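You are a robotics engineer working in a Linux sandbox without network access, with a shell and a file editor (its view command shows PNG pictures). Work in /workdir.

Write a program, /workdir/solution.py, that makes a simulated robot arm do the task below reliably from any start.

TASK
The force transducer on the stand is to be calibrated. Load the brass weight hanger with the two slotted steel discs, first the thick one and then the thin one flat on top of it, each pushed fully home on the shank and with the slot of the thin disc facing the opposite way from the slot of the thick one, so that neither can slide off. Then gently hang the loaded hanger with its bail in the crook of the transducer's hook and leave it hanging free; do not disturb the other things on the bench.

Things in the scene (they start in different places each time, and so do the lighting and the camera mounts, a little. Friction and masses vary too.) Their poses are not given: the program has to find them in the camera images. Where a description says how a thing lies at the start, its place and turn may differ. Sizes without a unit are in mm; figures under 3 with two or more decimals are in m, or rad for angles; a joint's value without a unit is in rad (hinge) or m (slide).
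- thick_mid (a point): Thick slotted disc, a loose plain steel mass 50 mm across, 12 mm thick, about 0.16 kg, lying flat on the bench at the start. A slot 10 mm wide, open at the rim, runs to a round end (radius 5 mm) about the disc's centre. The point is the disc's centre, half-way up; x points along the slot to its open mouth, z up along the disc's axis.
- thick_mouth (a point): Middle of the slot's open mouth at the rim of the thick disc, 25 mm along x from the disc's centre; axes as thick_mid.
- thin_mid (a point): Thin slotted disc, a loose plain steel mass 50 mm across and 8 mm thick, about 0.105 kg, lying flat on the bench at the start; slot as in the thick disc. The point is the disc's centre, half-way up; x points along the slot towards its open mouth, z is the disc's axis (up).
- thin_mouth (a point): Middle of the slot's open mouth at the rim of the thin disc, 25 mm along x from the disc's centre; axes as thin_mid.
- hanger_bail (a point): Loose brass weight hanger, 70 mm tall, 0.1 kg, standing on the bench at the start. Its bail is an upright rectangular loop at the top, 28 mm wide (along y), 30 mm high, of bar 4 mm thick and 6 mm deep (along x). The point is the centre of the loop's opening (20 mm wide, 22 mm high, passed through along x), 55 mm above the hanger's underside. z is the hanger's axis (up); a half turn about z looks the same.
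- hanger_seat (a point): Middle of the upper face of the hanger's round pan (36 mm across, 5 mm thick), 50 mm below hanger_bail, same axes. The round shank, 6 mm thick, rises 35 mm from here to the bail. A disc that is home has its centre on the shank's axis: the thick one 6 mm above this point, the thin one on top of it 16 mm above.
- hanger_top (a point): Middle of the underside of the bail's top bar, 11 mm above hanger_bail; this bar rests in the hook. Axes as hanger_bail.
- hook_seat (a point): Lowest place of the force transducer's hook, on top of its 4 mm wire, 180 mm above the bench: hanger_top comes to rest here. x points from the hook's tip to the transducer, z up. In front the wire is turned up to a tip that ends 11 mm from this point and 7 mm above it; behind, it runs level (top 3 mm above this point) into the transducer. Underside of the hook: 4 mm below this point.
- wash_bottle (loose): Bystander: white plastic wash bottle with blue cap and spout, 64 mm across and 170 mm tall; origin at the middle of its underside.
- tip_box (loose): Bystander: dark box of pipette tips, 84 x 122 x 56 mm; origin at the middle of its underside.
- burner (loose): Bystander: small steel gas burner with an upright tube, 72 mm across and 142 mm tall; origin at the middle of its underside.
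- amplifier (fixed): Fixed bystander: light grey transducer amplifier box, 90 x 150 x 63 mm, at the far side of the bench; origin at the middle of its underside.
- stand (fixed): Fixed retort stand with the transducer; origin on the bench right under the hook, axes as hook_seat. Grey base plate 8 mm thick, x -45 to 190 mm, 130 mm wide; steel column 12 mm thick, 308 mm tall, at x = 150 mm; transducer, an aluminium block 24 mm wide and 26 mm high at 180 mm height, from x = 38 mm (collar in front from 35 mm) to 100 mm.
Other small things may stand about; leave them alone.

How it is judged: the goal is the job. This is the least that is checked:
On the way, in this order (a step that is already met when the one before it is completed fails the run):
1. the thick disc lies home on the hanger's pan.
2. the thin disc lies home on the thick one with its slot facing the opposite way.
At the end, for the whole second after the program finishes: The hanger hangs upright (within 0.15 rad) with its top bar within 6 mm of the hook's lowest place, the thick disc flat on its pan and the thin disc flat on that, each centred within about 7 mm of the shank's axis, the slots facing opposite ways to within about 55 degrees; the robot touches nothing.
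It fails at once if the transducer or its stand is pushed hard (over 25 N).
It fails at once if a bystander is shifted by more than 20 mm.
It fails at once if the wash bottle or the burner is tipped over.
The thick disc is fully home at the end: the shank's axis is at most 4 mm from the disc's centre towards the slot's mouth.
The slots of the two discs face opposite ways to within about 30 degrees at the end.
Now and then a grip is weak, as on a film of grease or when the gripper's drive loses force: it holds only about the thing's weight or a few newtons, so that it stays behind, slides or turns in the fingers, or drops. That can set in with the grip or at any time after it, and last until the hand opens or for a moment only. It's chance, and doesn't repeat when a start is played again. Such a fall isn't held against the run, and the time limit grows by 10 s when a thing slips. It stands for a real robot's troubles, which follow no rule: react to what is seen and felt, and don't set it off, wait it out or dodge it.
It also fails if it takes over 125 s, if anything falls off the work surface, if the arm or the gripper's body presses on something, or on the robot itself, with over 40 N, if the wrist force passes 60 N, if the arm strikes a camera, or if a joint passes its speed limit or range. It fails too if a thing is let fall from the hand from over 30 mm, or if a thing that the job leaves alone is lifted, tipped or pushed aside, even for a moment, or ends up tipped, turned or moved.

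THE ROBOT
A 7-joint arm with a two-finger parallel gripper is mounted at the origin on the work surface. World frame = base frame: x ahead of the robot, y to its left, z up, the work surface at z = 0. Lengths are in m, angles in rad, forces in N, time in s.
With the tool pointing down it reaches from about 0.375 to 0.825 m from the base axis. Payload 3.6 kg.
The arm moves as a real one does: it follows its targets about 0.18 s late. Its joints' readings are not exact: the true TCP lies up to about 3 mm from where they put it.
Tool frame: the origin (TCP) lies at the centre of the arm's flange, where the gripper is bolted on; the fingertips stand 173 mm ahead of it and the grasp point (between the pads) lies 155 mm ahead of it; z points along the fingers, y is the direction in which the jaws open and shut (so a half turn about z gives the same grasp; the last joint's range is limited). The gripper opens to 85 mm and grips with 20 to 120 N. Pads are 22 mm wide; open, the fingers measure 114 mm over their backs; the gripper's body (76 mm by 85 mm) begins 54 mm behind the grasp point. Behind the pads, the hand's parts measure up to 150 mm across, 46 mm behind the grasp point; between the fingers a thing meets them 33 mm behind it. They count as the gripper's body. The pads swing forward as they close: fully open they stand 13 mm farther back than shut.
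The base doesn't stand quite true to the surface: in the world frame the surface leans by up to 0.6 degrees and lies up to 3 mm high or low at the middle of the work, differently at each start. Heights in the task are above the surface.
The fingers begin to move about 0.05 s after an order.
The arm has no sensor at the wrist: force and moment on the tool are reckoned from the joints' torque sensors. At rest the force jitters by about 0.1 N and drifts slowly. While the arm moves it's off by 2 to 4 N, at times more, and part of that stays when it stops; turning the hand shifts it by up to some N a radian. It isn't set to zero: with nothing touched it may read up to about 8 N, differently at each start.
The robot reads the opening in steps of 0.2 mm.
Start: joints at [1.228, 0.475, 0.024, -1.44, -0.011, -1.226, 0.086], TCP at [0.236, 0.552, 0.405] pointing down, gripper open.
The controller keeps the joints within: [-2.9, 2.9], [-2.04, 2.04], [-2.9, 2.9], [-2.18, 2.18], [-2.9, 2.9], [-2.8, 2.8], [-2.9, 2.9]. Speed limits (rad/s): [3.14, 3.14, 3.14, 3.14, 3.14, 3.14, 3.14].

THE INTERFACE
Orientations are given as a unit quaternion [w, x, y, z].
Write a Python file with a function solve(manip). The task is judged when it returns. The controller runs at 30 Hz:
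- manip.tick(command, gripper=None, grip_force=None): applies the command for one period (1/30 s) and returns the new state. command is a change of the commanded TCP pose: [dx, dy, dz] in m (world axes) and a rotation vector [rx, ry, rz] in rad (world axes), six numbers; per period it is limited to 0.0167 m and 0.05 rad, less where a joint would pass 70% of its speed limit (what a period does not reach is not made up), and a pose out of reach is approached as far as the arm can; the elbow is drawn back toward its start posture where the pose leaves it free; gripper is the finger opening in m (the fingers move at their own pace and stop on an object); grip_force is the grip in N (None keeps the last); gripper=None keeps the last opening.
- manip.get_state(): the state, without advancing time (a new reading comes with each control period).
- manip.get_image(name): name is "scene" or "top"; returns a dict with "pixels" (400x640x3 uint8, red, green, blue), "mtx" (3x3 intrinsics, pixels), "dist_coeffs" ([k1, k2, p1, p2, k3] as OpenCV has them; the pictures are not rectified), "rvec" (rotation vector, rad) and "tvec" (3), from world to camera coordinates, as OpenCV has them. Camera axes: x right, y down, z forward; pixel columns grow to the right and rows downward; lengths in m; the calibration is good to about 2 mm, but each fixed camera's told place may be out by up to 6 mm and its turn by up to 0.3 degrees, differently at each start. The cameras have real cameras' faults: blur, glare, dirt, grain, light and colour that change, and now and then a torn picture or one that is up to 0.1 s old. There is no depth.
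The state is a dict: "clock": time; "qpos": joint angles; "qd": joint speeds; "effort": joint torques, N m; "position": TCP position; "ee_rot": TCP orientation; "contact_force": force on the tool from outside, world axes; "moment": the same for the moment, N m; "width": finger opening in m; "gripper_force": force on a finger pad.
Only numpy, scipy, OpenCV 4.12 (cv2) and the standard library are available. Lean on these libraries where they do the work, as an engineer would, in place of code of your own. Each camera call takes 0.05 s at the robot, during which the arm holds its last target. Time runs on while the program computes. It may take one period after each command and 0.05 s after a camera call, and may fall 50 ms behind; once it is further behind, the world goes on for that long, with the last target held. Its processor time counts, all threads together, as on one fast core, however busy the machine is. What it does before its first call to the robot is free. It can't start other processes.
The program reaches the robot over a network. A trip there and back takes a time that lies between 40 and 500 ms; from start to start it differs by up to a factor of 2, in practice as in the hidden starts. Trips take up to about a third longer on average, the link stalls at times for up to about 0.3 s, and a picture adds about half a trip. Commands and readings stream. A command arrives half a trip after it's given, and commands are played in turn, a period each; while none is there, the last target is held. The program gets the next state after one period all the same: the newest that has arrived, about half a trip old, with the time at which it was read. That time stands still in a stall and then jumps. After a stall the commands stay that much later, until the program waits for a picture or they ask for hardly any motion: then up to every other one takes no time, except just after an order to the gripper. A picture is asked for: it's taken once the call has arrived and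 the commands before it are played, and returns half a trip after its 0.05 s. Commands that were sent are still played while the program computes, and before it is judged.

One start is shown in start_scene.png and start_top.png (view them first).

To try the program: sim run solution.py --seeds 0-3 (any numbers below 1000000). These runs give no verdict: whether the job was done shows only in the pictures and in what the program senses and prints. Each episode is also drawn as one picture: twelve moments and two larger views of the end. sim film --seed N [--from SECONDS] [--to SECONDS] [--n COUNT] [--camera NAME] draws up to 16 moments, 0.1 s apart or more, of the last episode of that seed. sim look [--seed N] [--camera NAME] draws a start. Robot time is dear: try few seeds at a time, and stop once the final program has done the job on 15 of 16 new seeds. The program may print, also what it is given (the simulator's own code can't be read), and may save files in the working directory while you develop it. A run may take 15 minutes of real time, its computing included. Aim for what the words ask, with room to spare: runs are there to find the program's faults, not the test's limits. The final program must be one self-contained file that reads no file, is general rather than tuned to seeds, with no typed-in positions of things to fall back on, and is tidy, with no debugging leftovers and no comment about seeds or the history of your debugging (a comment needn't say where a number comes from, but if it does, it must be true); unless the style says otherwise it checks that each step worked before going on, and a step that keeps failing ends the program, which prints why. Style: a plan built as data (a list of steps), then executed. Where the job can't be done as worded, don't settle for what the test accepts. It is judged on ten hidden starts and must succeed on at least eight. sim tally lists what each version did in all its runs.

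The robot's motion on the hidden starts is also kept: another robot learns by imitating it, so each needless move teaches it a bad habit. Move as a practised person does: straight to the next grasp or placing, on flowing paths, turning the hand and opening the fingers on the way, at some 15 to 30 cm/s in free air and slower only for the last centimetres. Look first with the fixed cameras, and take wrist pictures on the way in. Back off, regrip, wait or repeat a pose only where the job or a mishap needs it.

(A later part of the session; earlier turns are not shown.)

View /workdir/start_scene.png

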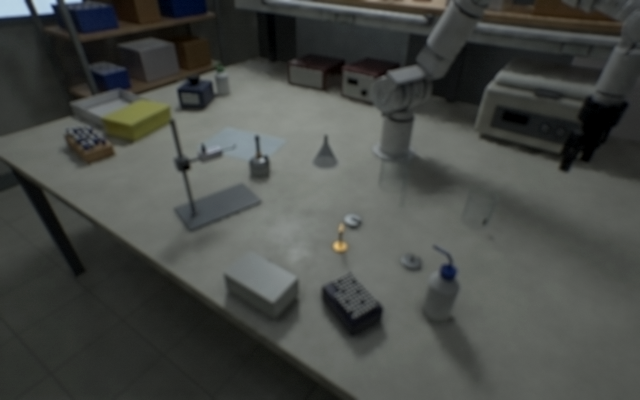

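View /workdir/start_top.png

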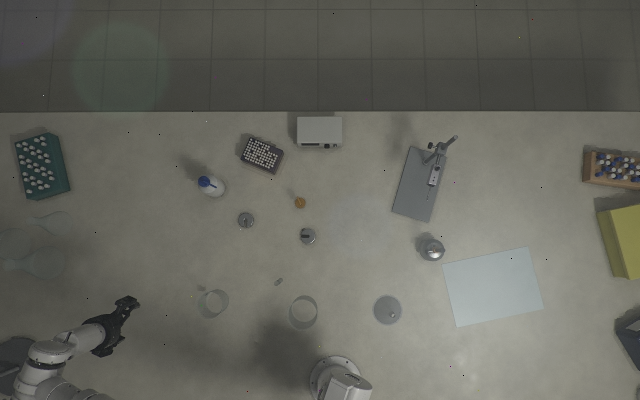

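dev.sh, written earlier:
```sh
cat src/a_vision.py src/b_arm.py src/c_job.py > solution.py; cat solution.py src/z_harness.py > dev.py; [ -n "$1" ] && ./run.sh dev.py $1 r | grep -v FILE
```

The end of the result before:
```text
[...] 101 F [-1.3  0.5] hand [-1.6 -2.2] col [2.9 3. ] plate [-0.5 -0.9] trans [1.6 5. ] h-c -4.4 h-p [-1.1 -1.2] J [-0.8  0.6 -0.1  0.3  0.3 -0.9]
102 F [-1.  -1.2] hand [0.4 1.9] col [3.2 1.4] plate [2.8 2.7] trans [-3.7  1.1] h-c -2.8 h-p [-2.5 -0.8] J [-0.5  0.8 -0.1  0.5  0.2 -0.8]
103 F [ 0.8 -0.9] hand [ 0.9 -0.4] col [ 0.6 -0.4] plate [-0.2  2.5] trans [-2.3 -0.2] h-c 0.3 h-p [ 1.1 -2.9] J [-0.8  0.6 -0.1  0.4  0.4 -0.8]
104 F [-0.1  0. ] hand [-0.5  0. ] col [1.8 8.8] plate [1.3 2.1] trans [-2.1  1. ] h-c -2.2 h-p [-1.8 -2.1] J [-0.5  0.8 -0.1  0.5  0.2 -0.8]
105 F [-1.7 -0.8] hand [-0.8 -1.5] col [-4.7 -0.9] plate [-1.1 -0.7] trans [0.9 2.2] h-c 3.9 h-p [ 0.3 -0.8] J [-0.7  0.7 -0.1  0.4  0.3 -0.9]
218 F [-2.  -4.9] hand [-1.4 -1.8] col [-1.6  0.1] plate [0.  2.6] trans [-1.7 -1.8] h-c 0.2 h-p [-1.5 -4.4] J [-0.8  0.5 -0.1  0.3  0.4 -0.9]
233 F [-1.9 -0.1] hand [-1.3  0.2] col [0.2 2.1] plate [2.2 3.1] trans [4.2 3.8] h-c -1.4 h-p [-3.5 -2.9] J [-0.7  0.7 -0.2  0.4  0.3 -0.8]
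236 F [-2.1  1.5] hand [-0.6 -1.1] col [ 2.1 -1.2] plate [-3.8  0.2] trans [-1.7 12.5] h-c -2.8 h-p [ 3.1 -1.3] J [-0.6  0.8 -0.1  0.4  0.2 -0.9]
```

```bash
cd /workdir && python3 - <<'E'
import pickle,subprocess,cv2,numpy as np
U=[]
for s in [218,16,12,236,101,105]:
    log,pics=pickle.load(open(f'data/r{s}.pkl','rb'));t=[p for p in pics if p[0]=='offer_hanger'][-1][3]['clock']
    o=subprocess.run(f'sim film --seed {s} --from {t-.2:.1f} --to {t-.1:.1f} --n 1 --camera top',shell=True,capture_output=True,text=True);print(o.stdout,o.stderr)
    f=[w for w in o.stdout.split() if w.endswith('.png')][0];im=cv2.imread(f);print(im.shape);U.append(im);cv2.imwrite(f'looks/h{s}.png',im)
cv2.imwrite('pics/a.png',np.vstack([np.hstack(U[i:i+2]) for i in (0,2,4)]))
E
```

View /workdir/pics/a.png

```text
picture: /workdir/pics/part_1_218.png
 
(450, 1200, 3)
picture: /workdir/pics/part_2_16.png
 
(450, 1200, 3)
picture: /workdir/pics/part_3_12.png
 
(450, 1200, 3)
picture: /workdir/pics/part_4_236.png
 
(450, 1200, 3)
picture: /workdir/pics/part_5_101.png
 
(450, 1200, 3)
picture: /workdir/pics/part_6_105.png
 
(450, 1200, 3)
```

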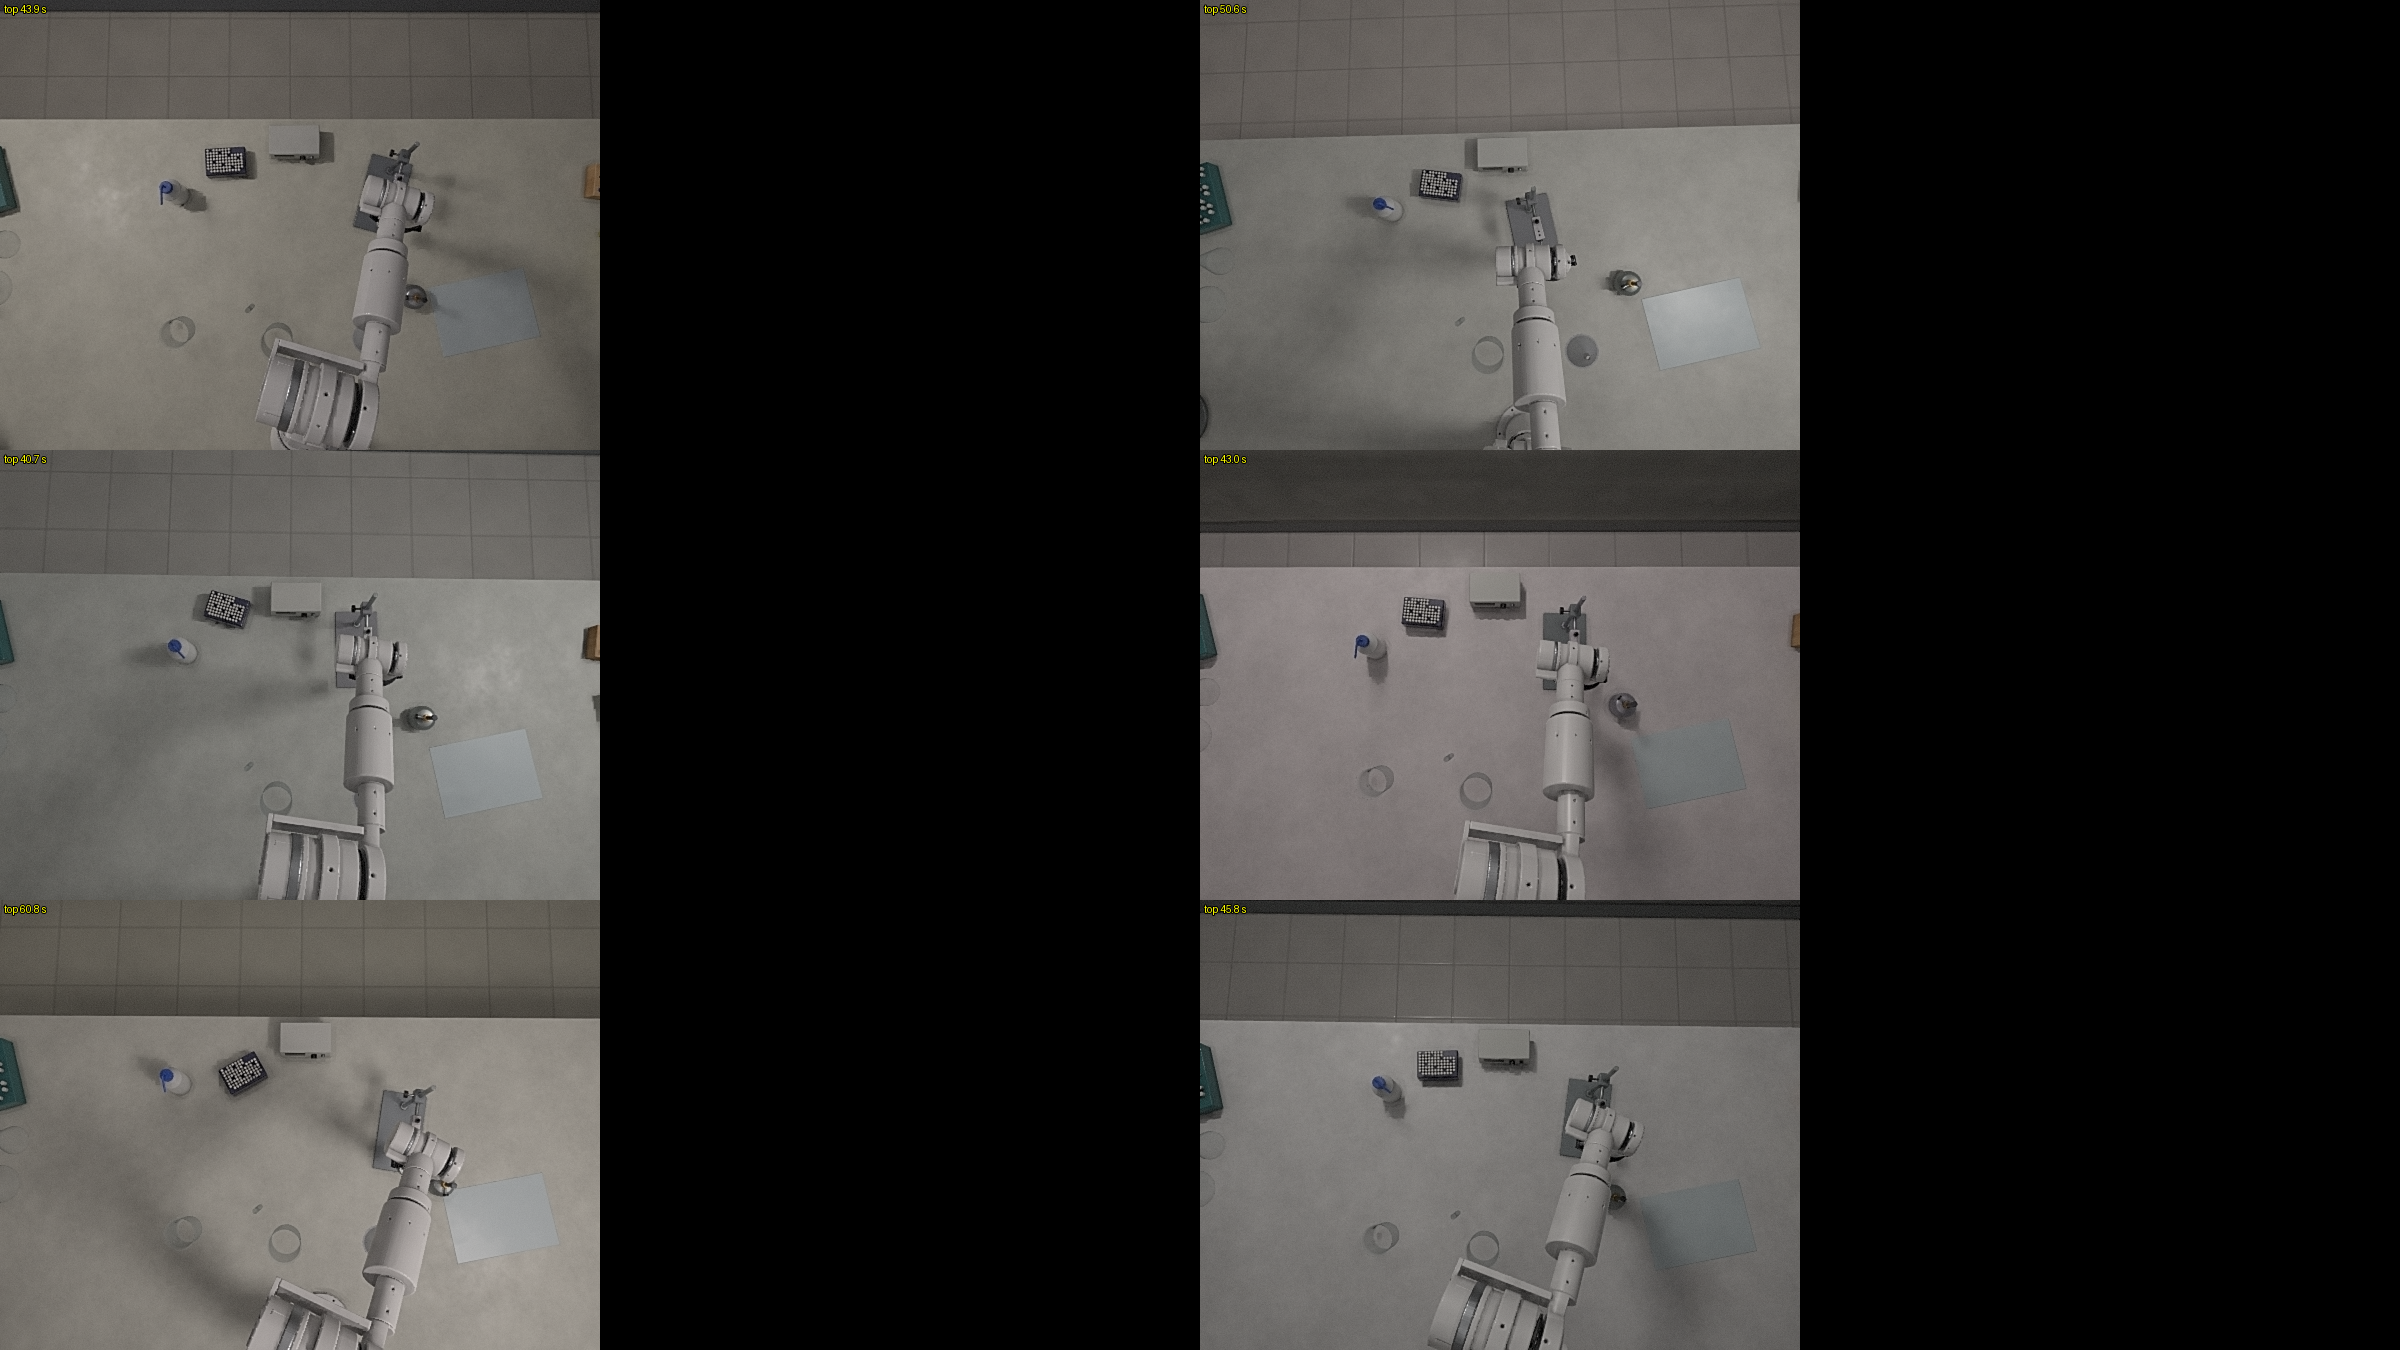

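```bash
cd /workdir && cat > t13.py <<'E'
from solution import *
import pickle,old,copy
np.set_printoptions(precision=1,suppress=True,linewidth=200)
exec(open('t12.py').read().split('U=[]')[1].split('for s in')[0])
class Rep:
    def __init__(s,log,pics):s.log=list(log);s.pics=list(pics);s.st=pics[0][3]
    def get_state(s):return s.st
    def tick(s,*a):s.st=s.log.pop(0)[3];return s.st
    def get_image(s,c):p=s.pics.pop(0);s.st=p[3];return p[2]
class Stop(Exception):pass
def stop(s):raise Stop
old.Job.hook_on=stop
def edges(sc,O,yaw,off,blur,hid):
    pts,nr=plate_outline();p,n=placed(pts,O,yaw,O[2]+PLATE_H),placed(nr,ORIGIN,yaw)
    p[np.sum(n*(sc.eye-p),1)>0,2]=O[2]
    return p,n
R=[]
for s in [12,16,100,101,102,103,104,105,218,233,236]:
    log,pics=pickle.load(open(f'data/r{s}.pkl','rb'));j=old.Job(Rep(log,pics))
    try:j.look();old.execute(j,old.build_plan(j))
    except Stop:pass
    except Exception as ex:print(s,repr(ex));continue
    S=j.survey;e=S.photos['scene'];n,c,im,st,info=[p for p in pics if p[0]=='offer_hanger'][-1];sc=Photo([im])
    pred=lambda p:S.pixel('scene',p)-sc.project(p)
    H=j.where(j.stand,.18);yaw=j.stand.yaw;O=j.where(j.stand);sol=stand_solids(O,yaw);b=j.blur
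    mid=st['position']-[0,0,.1];tips=st['position']-[0,0,finger_length(st['width'])]
    h=fit_hand(sc,st,b,sol+[cylinder(tips,.027,tips[2]-.045,tips[2]-.015),cylinder(tips,.012,tips[2]-.02,tips[2]+.03)],e)
    pl=placed(np.vstack([at(PLATE,0),at(PLATE,.008)]),O,yaw);pl[:,2]+=S.bench(pl)
    hid=sol+[placed(block((.11,.25),(-.1,.1),(0,.01)),O,yaw)]
    p=fit_solids(e,[[pl[4:]],[pl]],hid,pred(O),b);p1=fit_solids(e,[[pl]],hid,pred(O),b)
    ft=Photo([[p for p in pics if p[1]=='top'][-1][2]]);cr=S.as_told('top',H);bb=fit_bail(ft,cr,cr[2]-BAIL_TOP)[0];F=1e3*placed(at(bb-cr[:2],0),ORIGIN,-yaw)[:2]
    out=[];x0,t0=S.x.copy(),list(S.terms);rp=(p-pred(O),p1-pred(O))
    for uh,pp,sp in ((1,None,0),(1,p,.4),(1,p1,.4),(0,p,.4),(1,p1,.25)):
        S.x,S.terms=x0.copy(),list(t0)
        if uh:S.saw_hand('scene',mid,.3,h)
        if pp is not None:
            px=e.project(O)+pp;S.terms.append(lambda x:(S.pixel('scene',S.point(j.stand.mark,0,x),x)-px)/sp)
        S.solve();out.append(1e3*placed(j.where(j.stand,.18)-H,ORIGIN,-yaw))
    print(s,(1e3*length(H-info['stand'])).round(1),'F',F,*rp,'|',*out,'top',x0[:6]*1e3,'res',t0[[i for i,t in enumerate(t0) if 'saw_hand' in t.__qualname__][0]](x0));R.append([F[1]]+[F[1]+o[1] for o in out])
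print(np.sqrt(np.mean(np.square(R),0)).round(2).tolist(),np.mean(R,0))
E
python3 t13.py
```

```text
12 0.0 F [-1.1 -2.7] [0.2 0.6] [1.3 0.5] | [-0.1  0.2 -0. ] [ 0.4  0.8 -0.7] [-0.8  1.8 -1. ] [ 0.4  0.4 -0.5] [-1.   2.3 -1.3] top [ 1.9  2.2 -1.4  1.9 -1.1 -1.2] res [-0.1  0.4]
16 0.0 F [-0.9  0.8] [ 0.4 -0. ] [ 1.1 -0.4] | [-0.1 -0.   0. ] [-0.5  0.6 -0.2] [-1.1  1.4 -0. ] [-0.3  0.5 -0.1] [-1.6  1.9 -0. ] top [ 0.3 -2.6  2.4 -2.7  0.2 -1.4] res [0.6 0. ]
100 0.0 F [-1.4 -0.7] [ 0.1 -0.6] [ 0.5 -0.7] | [-0.2  0.2  0. ] [-0.8  0.7  0.3] [-1.4  1.3  0.2] [-0.4  0.3  0.7] [-1.6  1.6  0.3] top [ 0.3 -3.6  0.2 -3.6  0.  -0.7] res [0.2 0.1]
Loading the thick disc, attempt 1: the grip went weak.
101 0.0 F [-1.3  0.5] [-0.9  0.4] [0.7 1. ] | [-0.2  0.   0. ] [ 1.1 -0.1  0. ] [-0.1  1.2 -1.3] [ 1.3 -0.4  0.3] [ 0.2  1.7 -1.9] top [ 1.6 -0.3  0.1 -0.3 -1.5 -0.1] res [0. 0.]
Hanging the hanger, attempt 1: the grip went weak.
102 0.0 F [-1.  -1.2] [0.8 0.8] [1.4 0.8] | [ 0.1 -0.2 -0. ] [ 0.2  0.4 -1. ] [-0.3  1.  -1.3] [ 0.1  0.7 -1.2] [-0.4  1.3 -1.6] top [ 3.2  1.5  2.8  1.6 -3.1 -0.1] res [ 0.5 -0.2]
103 0.0 F [ 0.8 -0.9] [-0.9  0. ] [-0.7  0.2] | [ 0.1  0.1 -0. ] [ 1.4 -0.6  0.3] [ 1.5 -0.4  0. ] [ 0.7 -0.7  0.4] [ 1.8 -0.5  0. ] top [ 1.3  4.6 -0.6  4.2 -0.7 -1. ] res [-0.1  0.3]
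104 0.0 F [-0.1  0. ] [-0.4  1. ] [0.5 0.7] | [-0.1 -0.1  0. ] [ 1.2 -0.2 -0.4] [ 0.4  0.6 -0.7] [ 1.2 -0.2 -0.4] [ 0.6  0.8 -1. ] top [-1.4  1.  -1.8  0.8  1.5 -0.5] res [-0.3  0.2]
105 0.0 F [-1.7 -0.8] [-0.3 -0. ] [-0.1 -0.2] | [-0.2  0.1  0. ] [-0.   0.  -0.2] [-0.3  0.1  0.1] [ 0.3 -0.2  0.1] [-0.4  0.1  0.1] top [ 5.6  4.4 -0.   3.8 -4.2 -2.1] res [0.2 0.6]
218 0.0 F [-2.  -4.9] [-0.   0.7] [0.1 0.7] | [-0.3 -0.   0. ] [ 0.3  0.3 -1.4] [ 0.1  0.4 -1.5] [ 0.7  0.1 -0.8] [ 0.2  0.5 -1.8] top [ 2.1 -0.7  2.3 -0.4 -2.8  1.3] res [ 0.3 -0.6]
233 0.0 F [-1.9 -0.1] [0.8 0.9] [0.7 0.8] | [-0.2 -0.1 -0. ] [-0.2  0.9 -1.8] [-0.4  0.8 -1.5] [ 0.5  0.7 -1.6] [-0.5  1.  -1.7] top [-0.9  1.1 -0.7  1.1  1.  -0. ] res [-0.2  0.1]
236 0.0 F [-2.1  1.5] [-1.  1.] [-0.7  0.3] | [-0.  -0.1  0. ] [ 1.6 -0.5 -0.4] [ 0.9 -0.5 -0. ] [ 1.6 -0.5 -0.3] [ 1.2 -0.6 -0. ] top [ 3.2 -2.8  1.2 -2.7 -3.3 -0.2] res [ 0.1 -0.1]
[1.87, 1.85, 1.71, 1.75, 1.82, 1.85] [-0.8 -0.8 -0.6 -0.1 -0.7  0.1]
```

```bash
cd /workdir && bash dev.sh 207 && md5sum solution.py && sim run solution.py --seeds 300-303; sim tally | tail -2
```

```text
seed 207: ran (71.33 s, 1.51 s of it while the program computed)
  : {'wrist_N': 28.94, 'joint_speed': 0.24}
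    Loading the thick disc, attempt 1: the hand is not seen where it should be.
    Loading the thick disc, attempt 2: the hand is not seen where it should be.
    Loading the thick disc, attempt 3: the hand is not seen where it should be.
    Loading the thick disc, attempt 4: the hand is not seen where it should be.
    Stopped: loading the thick disc failed 4 times.
    END 66.4833
    t 6.1 | take  | t 1.2 | take  | t 0.2 | take  | t 0.1 | take  | bail 0.45 | FINAL [-21.  -42.4] -89
1 run
d97b6127302021877d3f142ccf196c56  solution.py
seed 300: ran (51.55 s, 0.67 s of it while the program computed)
  peaks (forces smoothed over 0.04 s; joint_speed as a share of its limit): {'wrist_N': 32.0, 'joint_speed': 0.31}
  printed:
    The loaded hanger hangs on the hook.
seed 301: ran (64.83 s, 0.78 s of it while the program computed)
  peaks (forces smoothed over 0.04 s; joint_speed as a share of its limit): {'wrist_N': 24.32, 'joint_speed': 0.42}
  printed:
    Loading the thick disc, attempt 1: the grip went weak.
    The loaded hanger hangs on the hook.
seed 302: ran (51.55 s, 0.64 s of it while the program computed)
  peaks (forces smoothed over 0.04 s; joint_speed as a share of its limit): {'wrist_N': 22.88, 'joint_speed': 0.47}
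  printed:
    The loaded hanger hangs on the hook.
seed 303: ran (71.56 s, 0.86 s of it while the program computed)
  peaks (forces smoothed over 0.04 s; joint_speed as a share of its limit): {'wrist_N': 24.63, 'joint_speed': 0.31}
  printed:
    Loading the thin disc, attempt 1: the grip went weak.
    Hanging the hanger, attempt 1: the grip went weak.
    The loaded hanger hangs on the hook.
seed 300 drawn, picture: /workdir/pics/film_84_300.png
seed 301 drawn, picture: /workdir/pics/film_84_301.png
seed 302 drawn, picture: /workdir/pics/film_84_302.png
seed 303 drawn, picture: /workdir/pics/film_84_303.png
4 run
version 20, dev.py: 1 runs, on seeds 207; peak wrist force 29 N, highest fall 0 mm, largest shift of a thing to be left alone 0 mm
version 21, solution.py as it stands: 4 runs, on seeds 300-303; peak wrist force 32 N, highest fall 0 mm, largest shift of a thing to be left alone 0 mm
```

```bash
cd /workdir && cat > t14.py <<'E'
import solution as S
from solution import *
import pickle,sys
np.set_printoptions(precision=2,suppress=True,linewidth=200)
exec('class Rep'+open('t13.py').read().split('class Rep')[1].split('class Stop')[0])
log,pics=pickle.load(open('data/r207.pkl','rb'));j=Job(Rep(log,pics))
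f=S.fit_hand
def g(ph,st,*a):
    r=f(ph,st,*a);m=st['position']-[0,0,.1];print('hand',r,'pred',j.survey.pixel('scene',m)-ph.project(m),j.survey.x[:15]*1e3);return r
S.fit_hand=g
f2=S.fit_hanger
def g2(sc,xy,h):
    r=f2(sc,xy,h);print('hanger',r[:3]);rgb,uv=sc.window(cylinder(xy,PAN_R,0,HANGER_H),14)
    I=cv2.resize(rgb[...,::-1]*1.5,None,fx=12,fy=12,interpolation=2).clip(0,255).astype(np.uint8);m=sc.silhouette(uv-r[0],hanger_solids(at(xy,0),r[1]))
    cv2.drawContours(I,cv2.findContours(np.uint8(cv2.resize(m,None,fx=12,fy=12)>.5),1,1)[0],-1,(0,255,0));cv2.imwrite('pics/a.png',I);return r
S.fit_hanger=g2
j.look()
try:execute(j,build_plan(j))
except Exception as e:print(e)
E
python3 t14.py
```

View /workdir/pics/a.png

View /workdir/pics/film_84_303.png

```text
hanger (array([1.25, 5.8 ]), np.float64(2.0415773327474014), np.float64(6.209619805780303))
hand [-0.56  1.89] pred [ 444.39 -188.2 ] [0. 0. 0. 0. 0. 0. 0. 0. 0. 0. 0. 0. 0. 0. 0.]
hand [ 0.72 -1.82] pred [1.76 5.09] [-2.25 -0.65  2.15 -0.8   2.68 -1.58  2.75  4.98 -6.09  4.86 -4.3  -1.32  2.81 -2.85  5.9 ]
Loading the thick disc, attempt 1: the hand is not seen where it should be.
hand [ 0.73 -1.82] pred [1.75 5.38] [-2.29 -0.66  2.12 -0.81  2.74 -1.68  3.01  5.12 -6.43  5.05 -4.58 -1.29  3.77 -1.9   1.86]
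Loading the thick disc, attempt 2: the hand is not seen where it should be.
hand [ 0.68 -1.78] pred [1.74 5.42] [-2.28 -0.66  2.13 -0.81  2.73 -1.66  3.05  5.13 -6.47  5.06 -4.62 -1.28  3.87 -1.82  1.45]
Loading the thick disc, attempt 3: the hand is not seen where it should be.
hand [ 0.74 -1.8 ] pred [1.74 5.43] [-2.27 -0.66  2.14 -0.8   2.71 -1.64  3.06  5.14 -6.49  5.07 -4.64 -1.28  3.89 -1.76  1.34]
Loading the thick disc, attempt 4: the hand is not seen where it should be.
loading the thick disc failed 4 times
```

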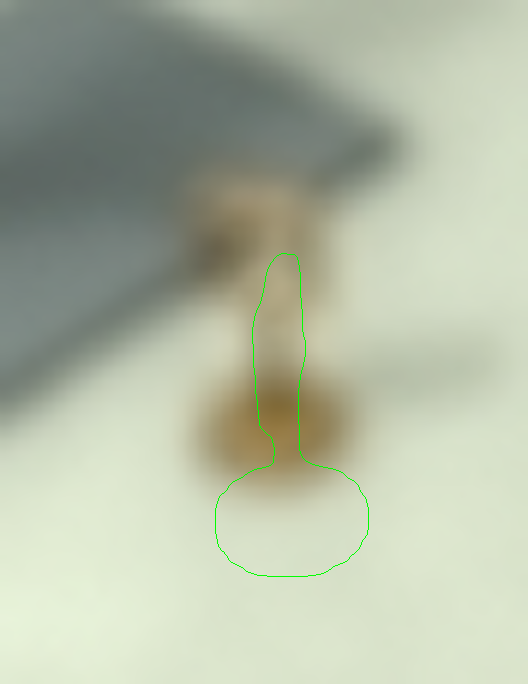

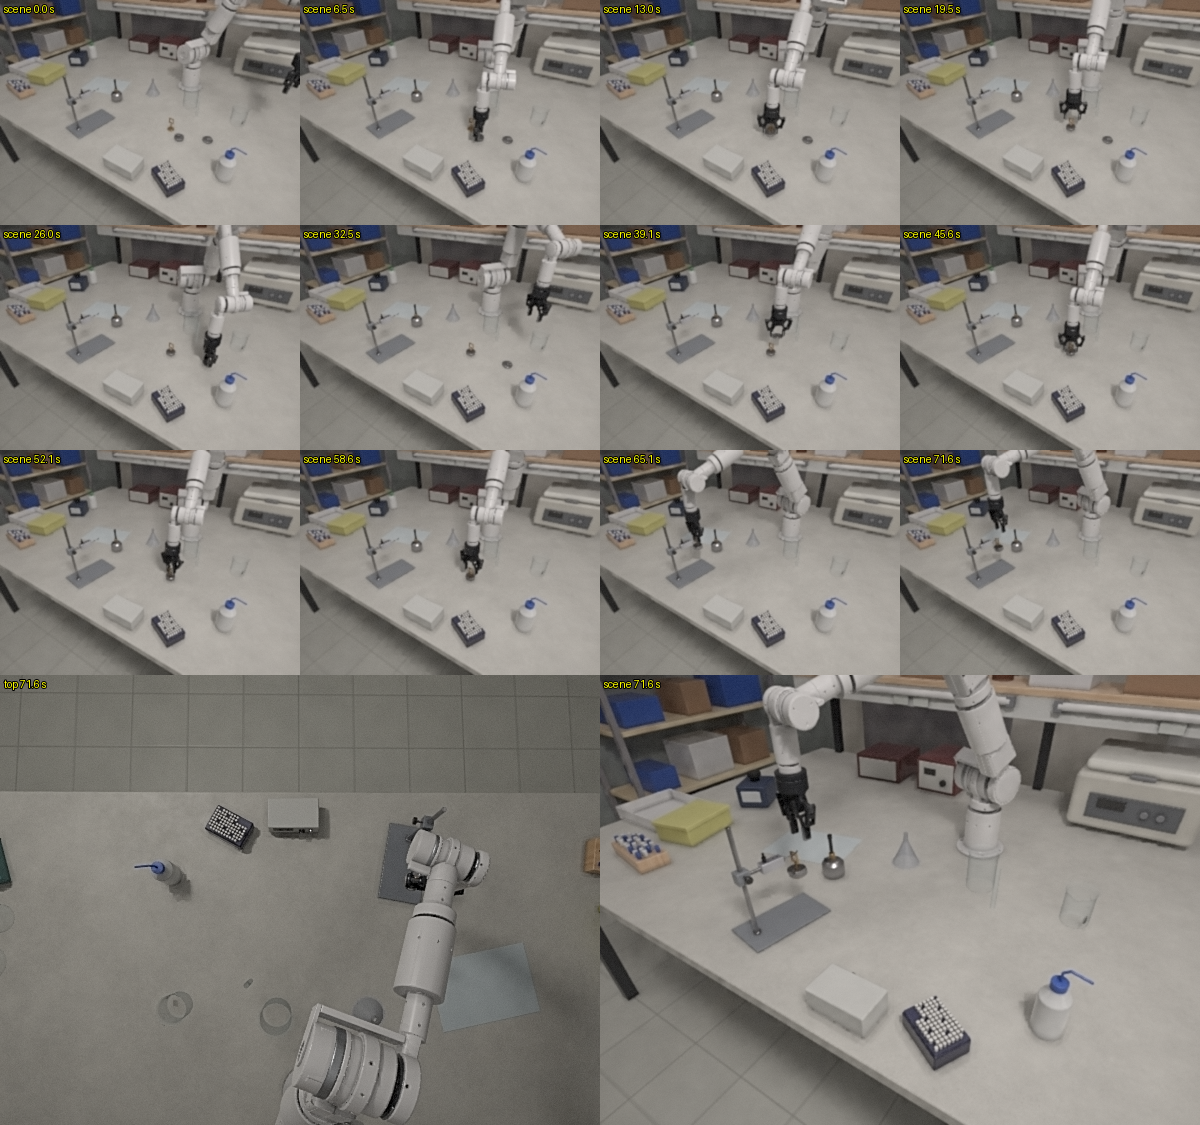

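```bash
cd /workdir && cp solution.py old.py && python3 - <<'E'
from ed import *
sub('src/a_vision.py',('''def fit_hanger(scene, xy, hidden):
    """The bare hanger in the scene camera: pixel offset, yaw, the lens's blur and its parts' colours."""
''','''def plate_masks(scene, uv, plate):
    """The stand's base plate, given its lower corners: upper face, edge, and the shaded bench around it."""
    face = scene.silhouette(uv, [plate + [0, 0, PLATE_H]])
    whole = scene.silhouette(uv, [np.vstack([plate, plate + [0, 0, PLATE_H]])])
    return [face, whole - face, cv2.dilate(whole, round_kernel(2)) - whole]


def fit_hanger(scene, xy, hidden, plate):
    """The bare hanger in the scene camera: pixel offset, yaw, the lens's blur and its parts' colours."""
'''),('''    area = shifted(blurred(area, 1), guess)

    def masks''','''    area, backdrop = shifted(blurred(area, 1), guess), plate_masks(scene, uv, plate)

    def masks'''),('''        return fixed + [scene.silhouette(uv, bail) - upper, upper]
''','''        parts = fixed + [scene.silhouette(uv, bail) - upper, upper]
        return parts + [mask * (1 - sum(parts)) for mask in backdrop]
'''),('data, area)[1][:len(parts)]','data, area)[1][:len(parts) - len(backdrop)]'),
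('thickness, floor, yaw, way):','thickness, floor, yaw, way, plate):'),
('''    area = blurred(scene.silhouette(uv, [sweep]), 1) * (1 - hand)
''','''    area = blurred(scene.silhouette(uv, [sweep]), 1) * (1 - hand)
    backdrop = flat + [flat[2] ** 2] + [blurred(mask, blur) for mask in plate_masks(scene, uv, plate)]
'''),('for f in flat + [flat[2] ** 2]] + steel','for f in backdrop] + steel'))
sub('src/c_job.py',('''        in_the_way = [cyl''','''        pose = find_stand(top, plan, grid)
        in_the_way = [cyl'''),('''        offset, yaw, self.blur, self.shades = fit_hanger(scene, pan, in_the_way)''','''        offset, yaw, self.blur, self.shades = fit_hanger(scene, pan, in_the_way, placed(at(PLATE, 0), pose, pose[2]))'''),
('''        pose = find_stand(top, plan, grid)
        self.stand''','''        self.stand'''),
('''        misfit, left = spot_shank(scene, arm.state, offset, self.blur, self.shades, underside, disc.thickness,
                                  self.where(self.hanger)[2], self.hanger.yaw, way)
''','''        floor = self.where(self.hanger)[2]
        plate = placed(at(PLATE, floor), self.where(self.stand), self.stand.yaw)
        misfit, left = spot_shank(scene, arm.state, offset, self.blur, self.shades, underside, disc.thickness,
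                                  floor, self.hanger.yaw, way, plate)
'''))
E
bash dev.sh; cat > t15.py <<'E'
import solution as S,old
from solution import *
import pickle
np.set_printoptions(precision=2,suppress=True,linewidth=200)
exec('class Fake'+open('t7.py').read().split('class Fake')[1].split('U=[]')[0])
for s in (207,218,233,236):
    log,pics=pickle.load(open(f'data/r{s}.pkl','rb'))
    pickle.dump(dict(state=pics[0][3],top=[p[2] for p in pics[:3]],scene=[p[2] for p in pics[3:5]]),open(f'data/s{s}.pkl','wb'))
f2=S.fit_hanger;U=[]
def g2(sc,xy,h,pl):
    r=f2(sc,xy,h,pl);o=old.fit_hanger(sc,xy,h);print(s,r[0],'%.2f %.2f'%r[1:3],'diff',r[0]-o[0],'%.2f %.2f'%(wrap(r[1]-o[1],np.pi),r[2]-o[2]));rgb,uv=sc.window(cylinder(xy,PAN_R,0,HANGER_H),12)
    I=cv2.resize(rgb[...,::-1]*170/np.median(rgb),(190,250),interpolation=2).clip(0,255).astype(np.uint8);m=sc.silhouette(uv-r[0],hanger_solids(at(xy,0),r[1]))
    cv2.drawContours(I,cv2.findContours(np.uint8(cv2.resize(m,(190,250))>.5),1,1)[0],-1,(0,255,0));cv2.putText(I,str(s),(2,14),0,.5,(0,0,255));U.append(I);return r
S.fit_hanger=g2
for s in [*range(28),*range(100,106),207,218,233,236]:Job(Fake(pickle.load(open(f'data/s{s}.pkl','rb')))).look()
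U+=[U[0]*0]*(-len(U)%10);cv2.imwrite('pics/a.png',np.vstack([np.hstack(U[i:i+10]) for i in range(0,len(U),10)]))
E
python3 t15.py
```

View /workdir/pics/a.png

```text
0 [ 0.8 -3.8] 2.25 1.81 diff [-0.  0.] 0.00 -0.00
1 [-3.99  0.68] 2.10 1.84 diff [-0. -0.] -0.00 0.00
2 [ 2.16 -0.49] 2.60 1.69 diff [-0. -0.] 0.00 -0.00
3 [0.64 2.07] 3.02 2.02 diff [ 0. -0.] 0.00 -0.00
4 [-0.27 -1.12] 2.58 1.83 diff [-0. -0.] 0.00 -0.00
5 [-1.81 -0.47] 2.86 1.56 diff [0. 0.] 0.00 0.00
6 [-0.64  0.26] -0.06 1.57 diff [-0.  0.] -0.00 -0.00
7 [ 2.13 -1.25] 1.79 1.98 diff [0. 0.] 0.00 0.00
8 [-0.01  2.09] 1.50 1.85 diff [-0.  0.] 0.00 -0.00
9 [ 1.28 -1.31] 0.24 1.55 diff [-0.  0.] 0.00 -0.00
10 [0.9  0.43] 0.63 1.63 diff [-0. -0.] -0.00 0.00
11 [-1.77  1.82] 1.45 1.82 diff [0. 0.] 0.00 -0.00
12 [-1.11  0.56] 0.99 1.59 diff [ 0. -0.] 0.00 -0.00
13 [ 0.92 -1.79] 0.60 1.65 diff [-0. -0.] 0.00 -0.00
14 [-0.92  0.63] 0.90 1.60 diff [ 0. -0.] 0.00 -0.00
15 [-0.45  0.95] 0.20 1.79 diff [0. 0.] -0.00 0.00
16 [2.55 2.83] 1.28 1.80 diff [-0.29 -0.37] -0.03 0.15
17 [-4.29  1.35] 0.13 1.53 diff [ 0. -0.] -0.00 0.00
18 [0.28 0.68] 2.46 1.60 diff [0. 0.] -0.00 -0.00
19 [ 0.08 -2.51] 2.63 1.71 diff [0. 0.] 0.00 0.00
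20 [0.9  0.41] 2.01 1.96 diff [0. 0.] -0.00 0.00
21 [-0.64 -2.96] -0.04 1.69 diff [0. 0.] 0.00 -0.00
22 [2.42 0.3 ] 3.02 1.80 diff [-0. -0.] -0.00 0.00
23 [ 2.9  -0.57] 0.24 1.61 diff [-0.  0.] 0.00 -0.00
24 [-3.38 -0.23] 2.53 1.66 diff [-0. -0.] 0.00 0.00
25 [-0.48  0.11] 2.01 1.55 diff [-0. -0.] -0.00 0.00
26 [-0.64  3.22] 3.05 1.54 diff [ 0. -0.] -0.00 -0.00
27 [2.27 0.89] 2.59 1.73 diff [ 0. -0.] -0.00 -0.00
100 [2.86 0.19] 0.96 1.74 diff [-0. -0.] 0.00 -0.00
101 [0.07 1.15] 2.71 1.70 diff [ 0. -0.] 0.00 0.00
102 [-0.22 -1.5 ] 1.58 1.61 diff [-0. -0.] 0.00 -0.00
103 [-4.58 -0.71] 2.64 1.65 diff [-0. -0.] 0.00 0.00
104 [-1.02  0.73] 1.60 1.76 diff [-0. -0.] -0.00 -0.00
105 [-1.68 -6.5 ] 1.56 1.71 diff [-0. -0.] 0.00 -0.00
207 [ 0.28 -2.11] 0.09 1.86 diff [-0.97 -7.91] 1.19 -4.35
218 [ 2.44 -1.22] 2.43 1.50 diff [-0. -0.] -0.00 0.00
233 [-3.04 -1.55] 2.28 1.59 diff [0. 0.] -0.00 0.00
236 [0.75 1.85] 1.33 1.96 diff [-0.79 -0.04] -0.07 -0.40
```

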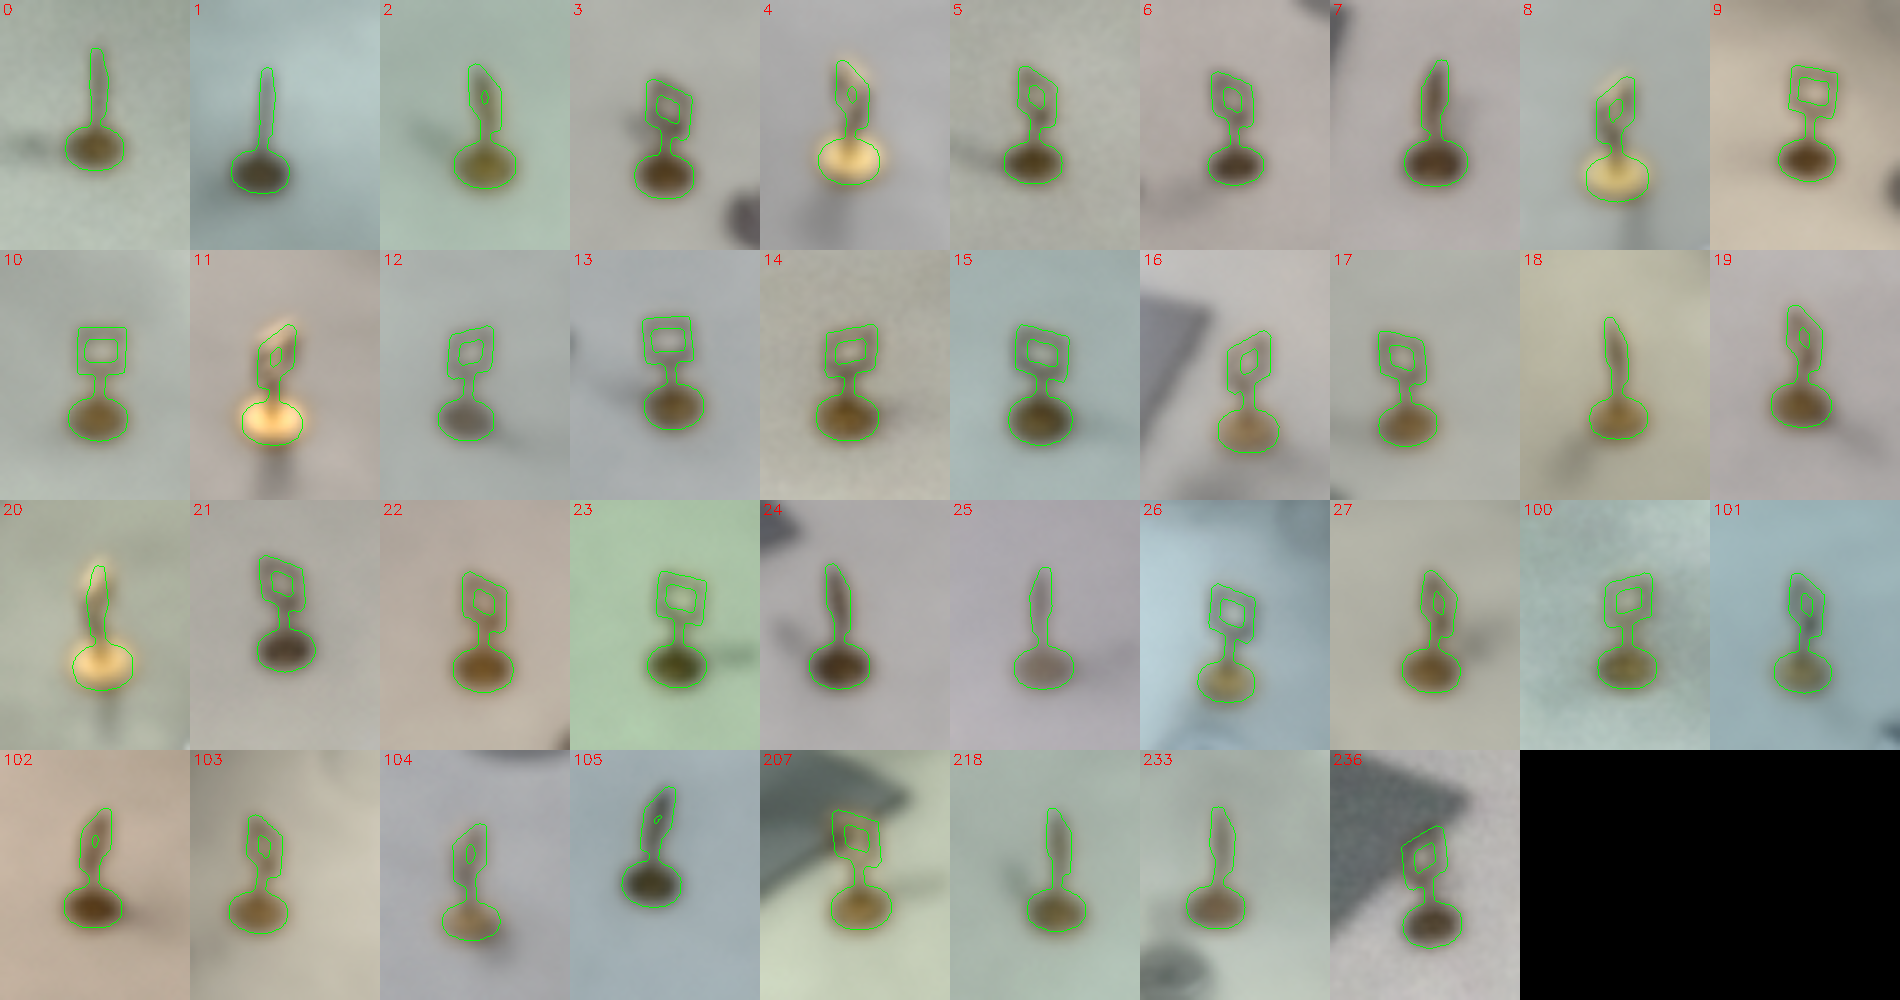

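```bash
cd /workdir && bash dev.sh 207,213; sim tally | tail -2; awk 'length>120' solution.py; python3 -m pyflakes solution.py; python3 show.py 207 213
```

View /workdir/pics/a.png

```text
seed 207: ran (49.94 s, 0.85 s of it while the program computed)
  : {'wrist_N': 26.2, 'joint_speed': 0.24}
    The loaded hanger hangs on the hook.
    END 45.15
    t 3.3 | take  | shank 0.45 4.5 | t -0.4 | t -0.4 | take  | shank 0.81 1.0 | t 1.5 | load 0 0.89 | hook 0.7 w26.9 | load 0 0.92 | bail 0.80 | FINAL [-1.3 -1.7] 9
seed 213: ran (53.0 s, 0.81 s of it while the program computed)
  : {'wrist_N': 20.03, 'joint_speed': 0.32}
    The loaded hanger hangs on the hook.
    END 48.45
    t 2.4 | take  | shank 0.37 -1.5 | t 0.5 | t -0.8 | take  | shank 0.73 2.0 | t -0.7 | load -1 0.95 | hook 0.3 w27.1 | load 0 0.82 | bail 0.85 | FINAL [-0.5 -1.7] 2
2 run
version 22, dev.py: 2 runs, on seeds 207,213; peak wrist force 26 N, highest fall 0 mm, largest shift of a thing to be left alone 0 mm
The program as it stands hasn't run.
```

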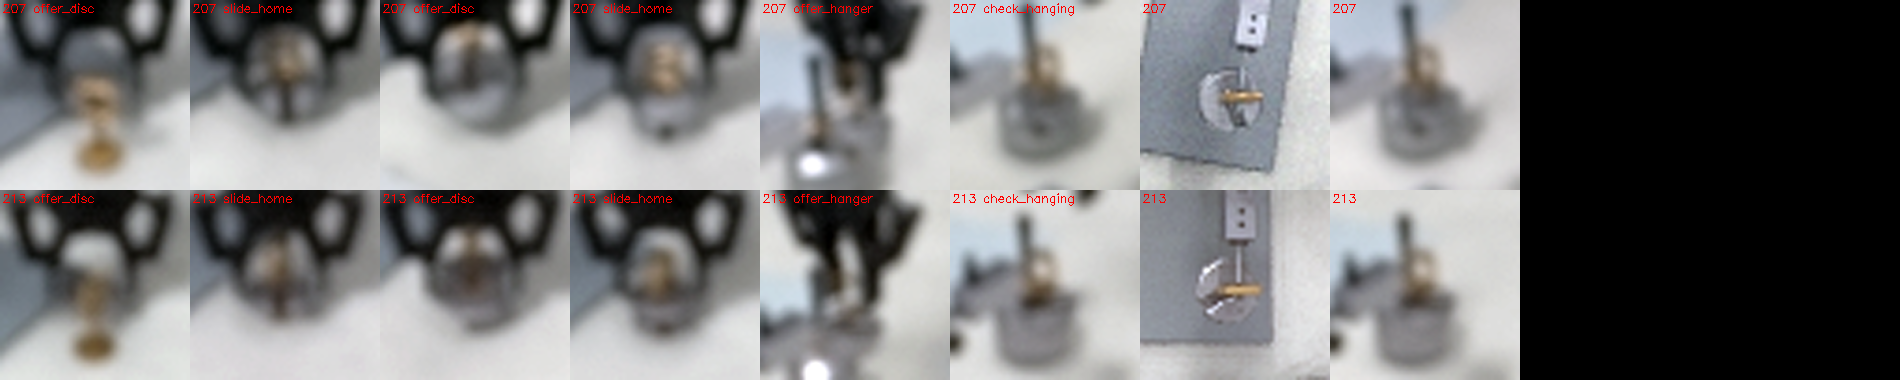

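```bash
cd /workdir && python3 - <<'E'
from ed import *
sub('src/c_job.py',('''        shift = NUDGE * unit(way) + 0.7 * left * unit(way + np.pi / 2)
''','''        play = SLOT_R - SHANK_R
        shift = NUDGE * unit(way) + 0.7 * np.clip(left, -play, play) * unit(way + np.pi / 2)
'''))
E
bash dev.sh; md5sum solution.py; (sim run solution.py --seeds 400-403; sim run solution.py --seeds 404-407) | tee f1.log | grep -v printed; sim tally | tail -1
```

```text
6b699db8b3736154e03e14ca844ab119  solution.py
seed 400: ran (116.11 s, 1.6 s of it while the program computed)
  peaks (forces smoothed over 0.04 s; joint_speed as a share of its limit): {'wrist_N': 24.67, 'joint_speed': 0.42}
    Loading the thin disc, attempt 1: nothing bears the disc where its seat should be.
    Loading the thin disc, attempt 2: nothing bears the disc where its seat should be.
    Loading the thin disc, attempt 3: nothing bears the disc where its seat should be.
    Loading the thin disc, attempt 4: nothing bears the disc where its seat should be.
    Stopped: loading the thin disc failed 4 times.
seed 401: ran (68.01 s, 0.7 s of it while the program computed)
  peaks (forces smoothed over 0.04 s; joint_speed as a share of its limit): {'wrist_N': 29.41, 'joint_speed': 0.48}
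    Hanging the hanger, attempt 1: the grip went weak.
    The loaded hanger hangs on the hook.
seed 402: ran (3.85 s, 0.05 s of it while the program computed)
  peaks (forces smoothed over 0.04 s; joint_speed as a share of its limit): {'wrist_N': 0.06, 'joint_speed': 0.0}
    Stopped: the hanger is not to be seen.
seed 403: ran (52.88 s, 0.71 s of it while the program computed)
  peaks (forces smoothed over 0.04 s; joint_speed as a share of its limit): {'wrist_N': 20.89, 'joint_speed': 0.45}
    The loaded hanger hangs on the hook.
seed 400 drawn, picture: /workdir/pics/film_90_400.png
seed 401 drawn, picture: /workdir/pics/film_90_401.png
seed 403 drawn, picture: /workdir/pics/film_90_403.png
4 run
seed 404: ran (50.15 s, 0.71 s of it while the program computed)
  peaks (forces smoothed over 0.04 s; joint_speed as a share of its limit): {'wrist_N': 23.89, 'joint_speed': 0.44}
    The loaded hanger hangs on the hook.
seed 405: ran (70.49 s, 0.83 s of it while the program computed)
  peaks (forces smoothed over 0.04 s; joint_speed as a share of its limit): {'wrist_N': 28.51, 'joint_speed': 0.42}
    Hanging the hanger, attempt 1: the hanger has slid down in the fingers.
    The loaded hanger hangs on the hook.
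seed 406: ran (63.9 s, 0.85 s of it while the program computed)
  peaks (forces smoothed over 0.04 s; joint_speed as a share of its limit): {'wrist_N': 20.59, 'joint_speed': 0.38}
    Loading the thick disc, attempt 1: the grip went weak.
    While setting it down, it slipped out of the fingers.
    The loaded hanger hangs on the hook.
seed 407: ran (47.49 s, 0.76 s of it while the program computed)
  peaks (forces smoothed over 0.04 s; joint_speed as a share of its limit): {'wrist_N': 26.86, 'joint_speed': 0.42}
    The loaded hanger hangs on the hook.
seed 404 drawn, picture: /workdir/pics/film_94_404.png
seed 405 drawn, picture: /workdir/pics/film_94_405.png
seed 406 drawn, picture: /workdir/pics/film_94_406.png
seed 407 drawn, picture: /workdir/pics/film_94_407.png
4 run
version 23, solution.py as it stands: 8 runs, on seeds 400-407; peak wrist force 29 N, highest fall 3 mm, largest shift of a thing to be left alone 0 mm
```

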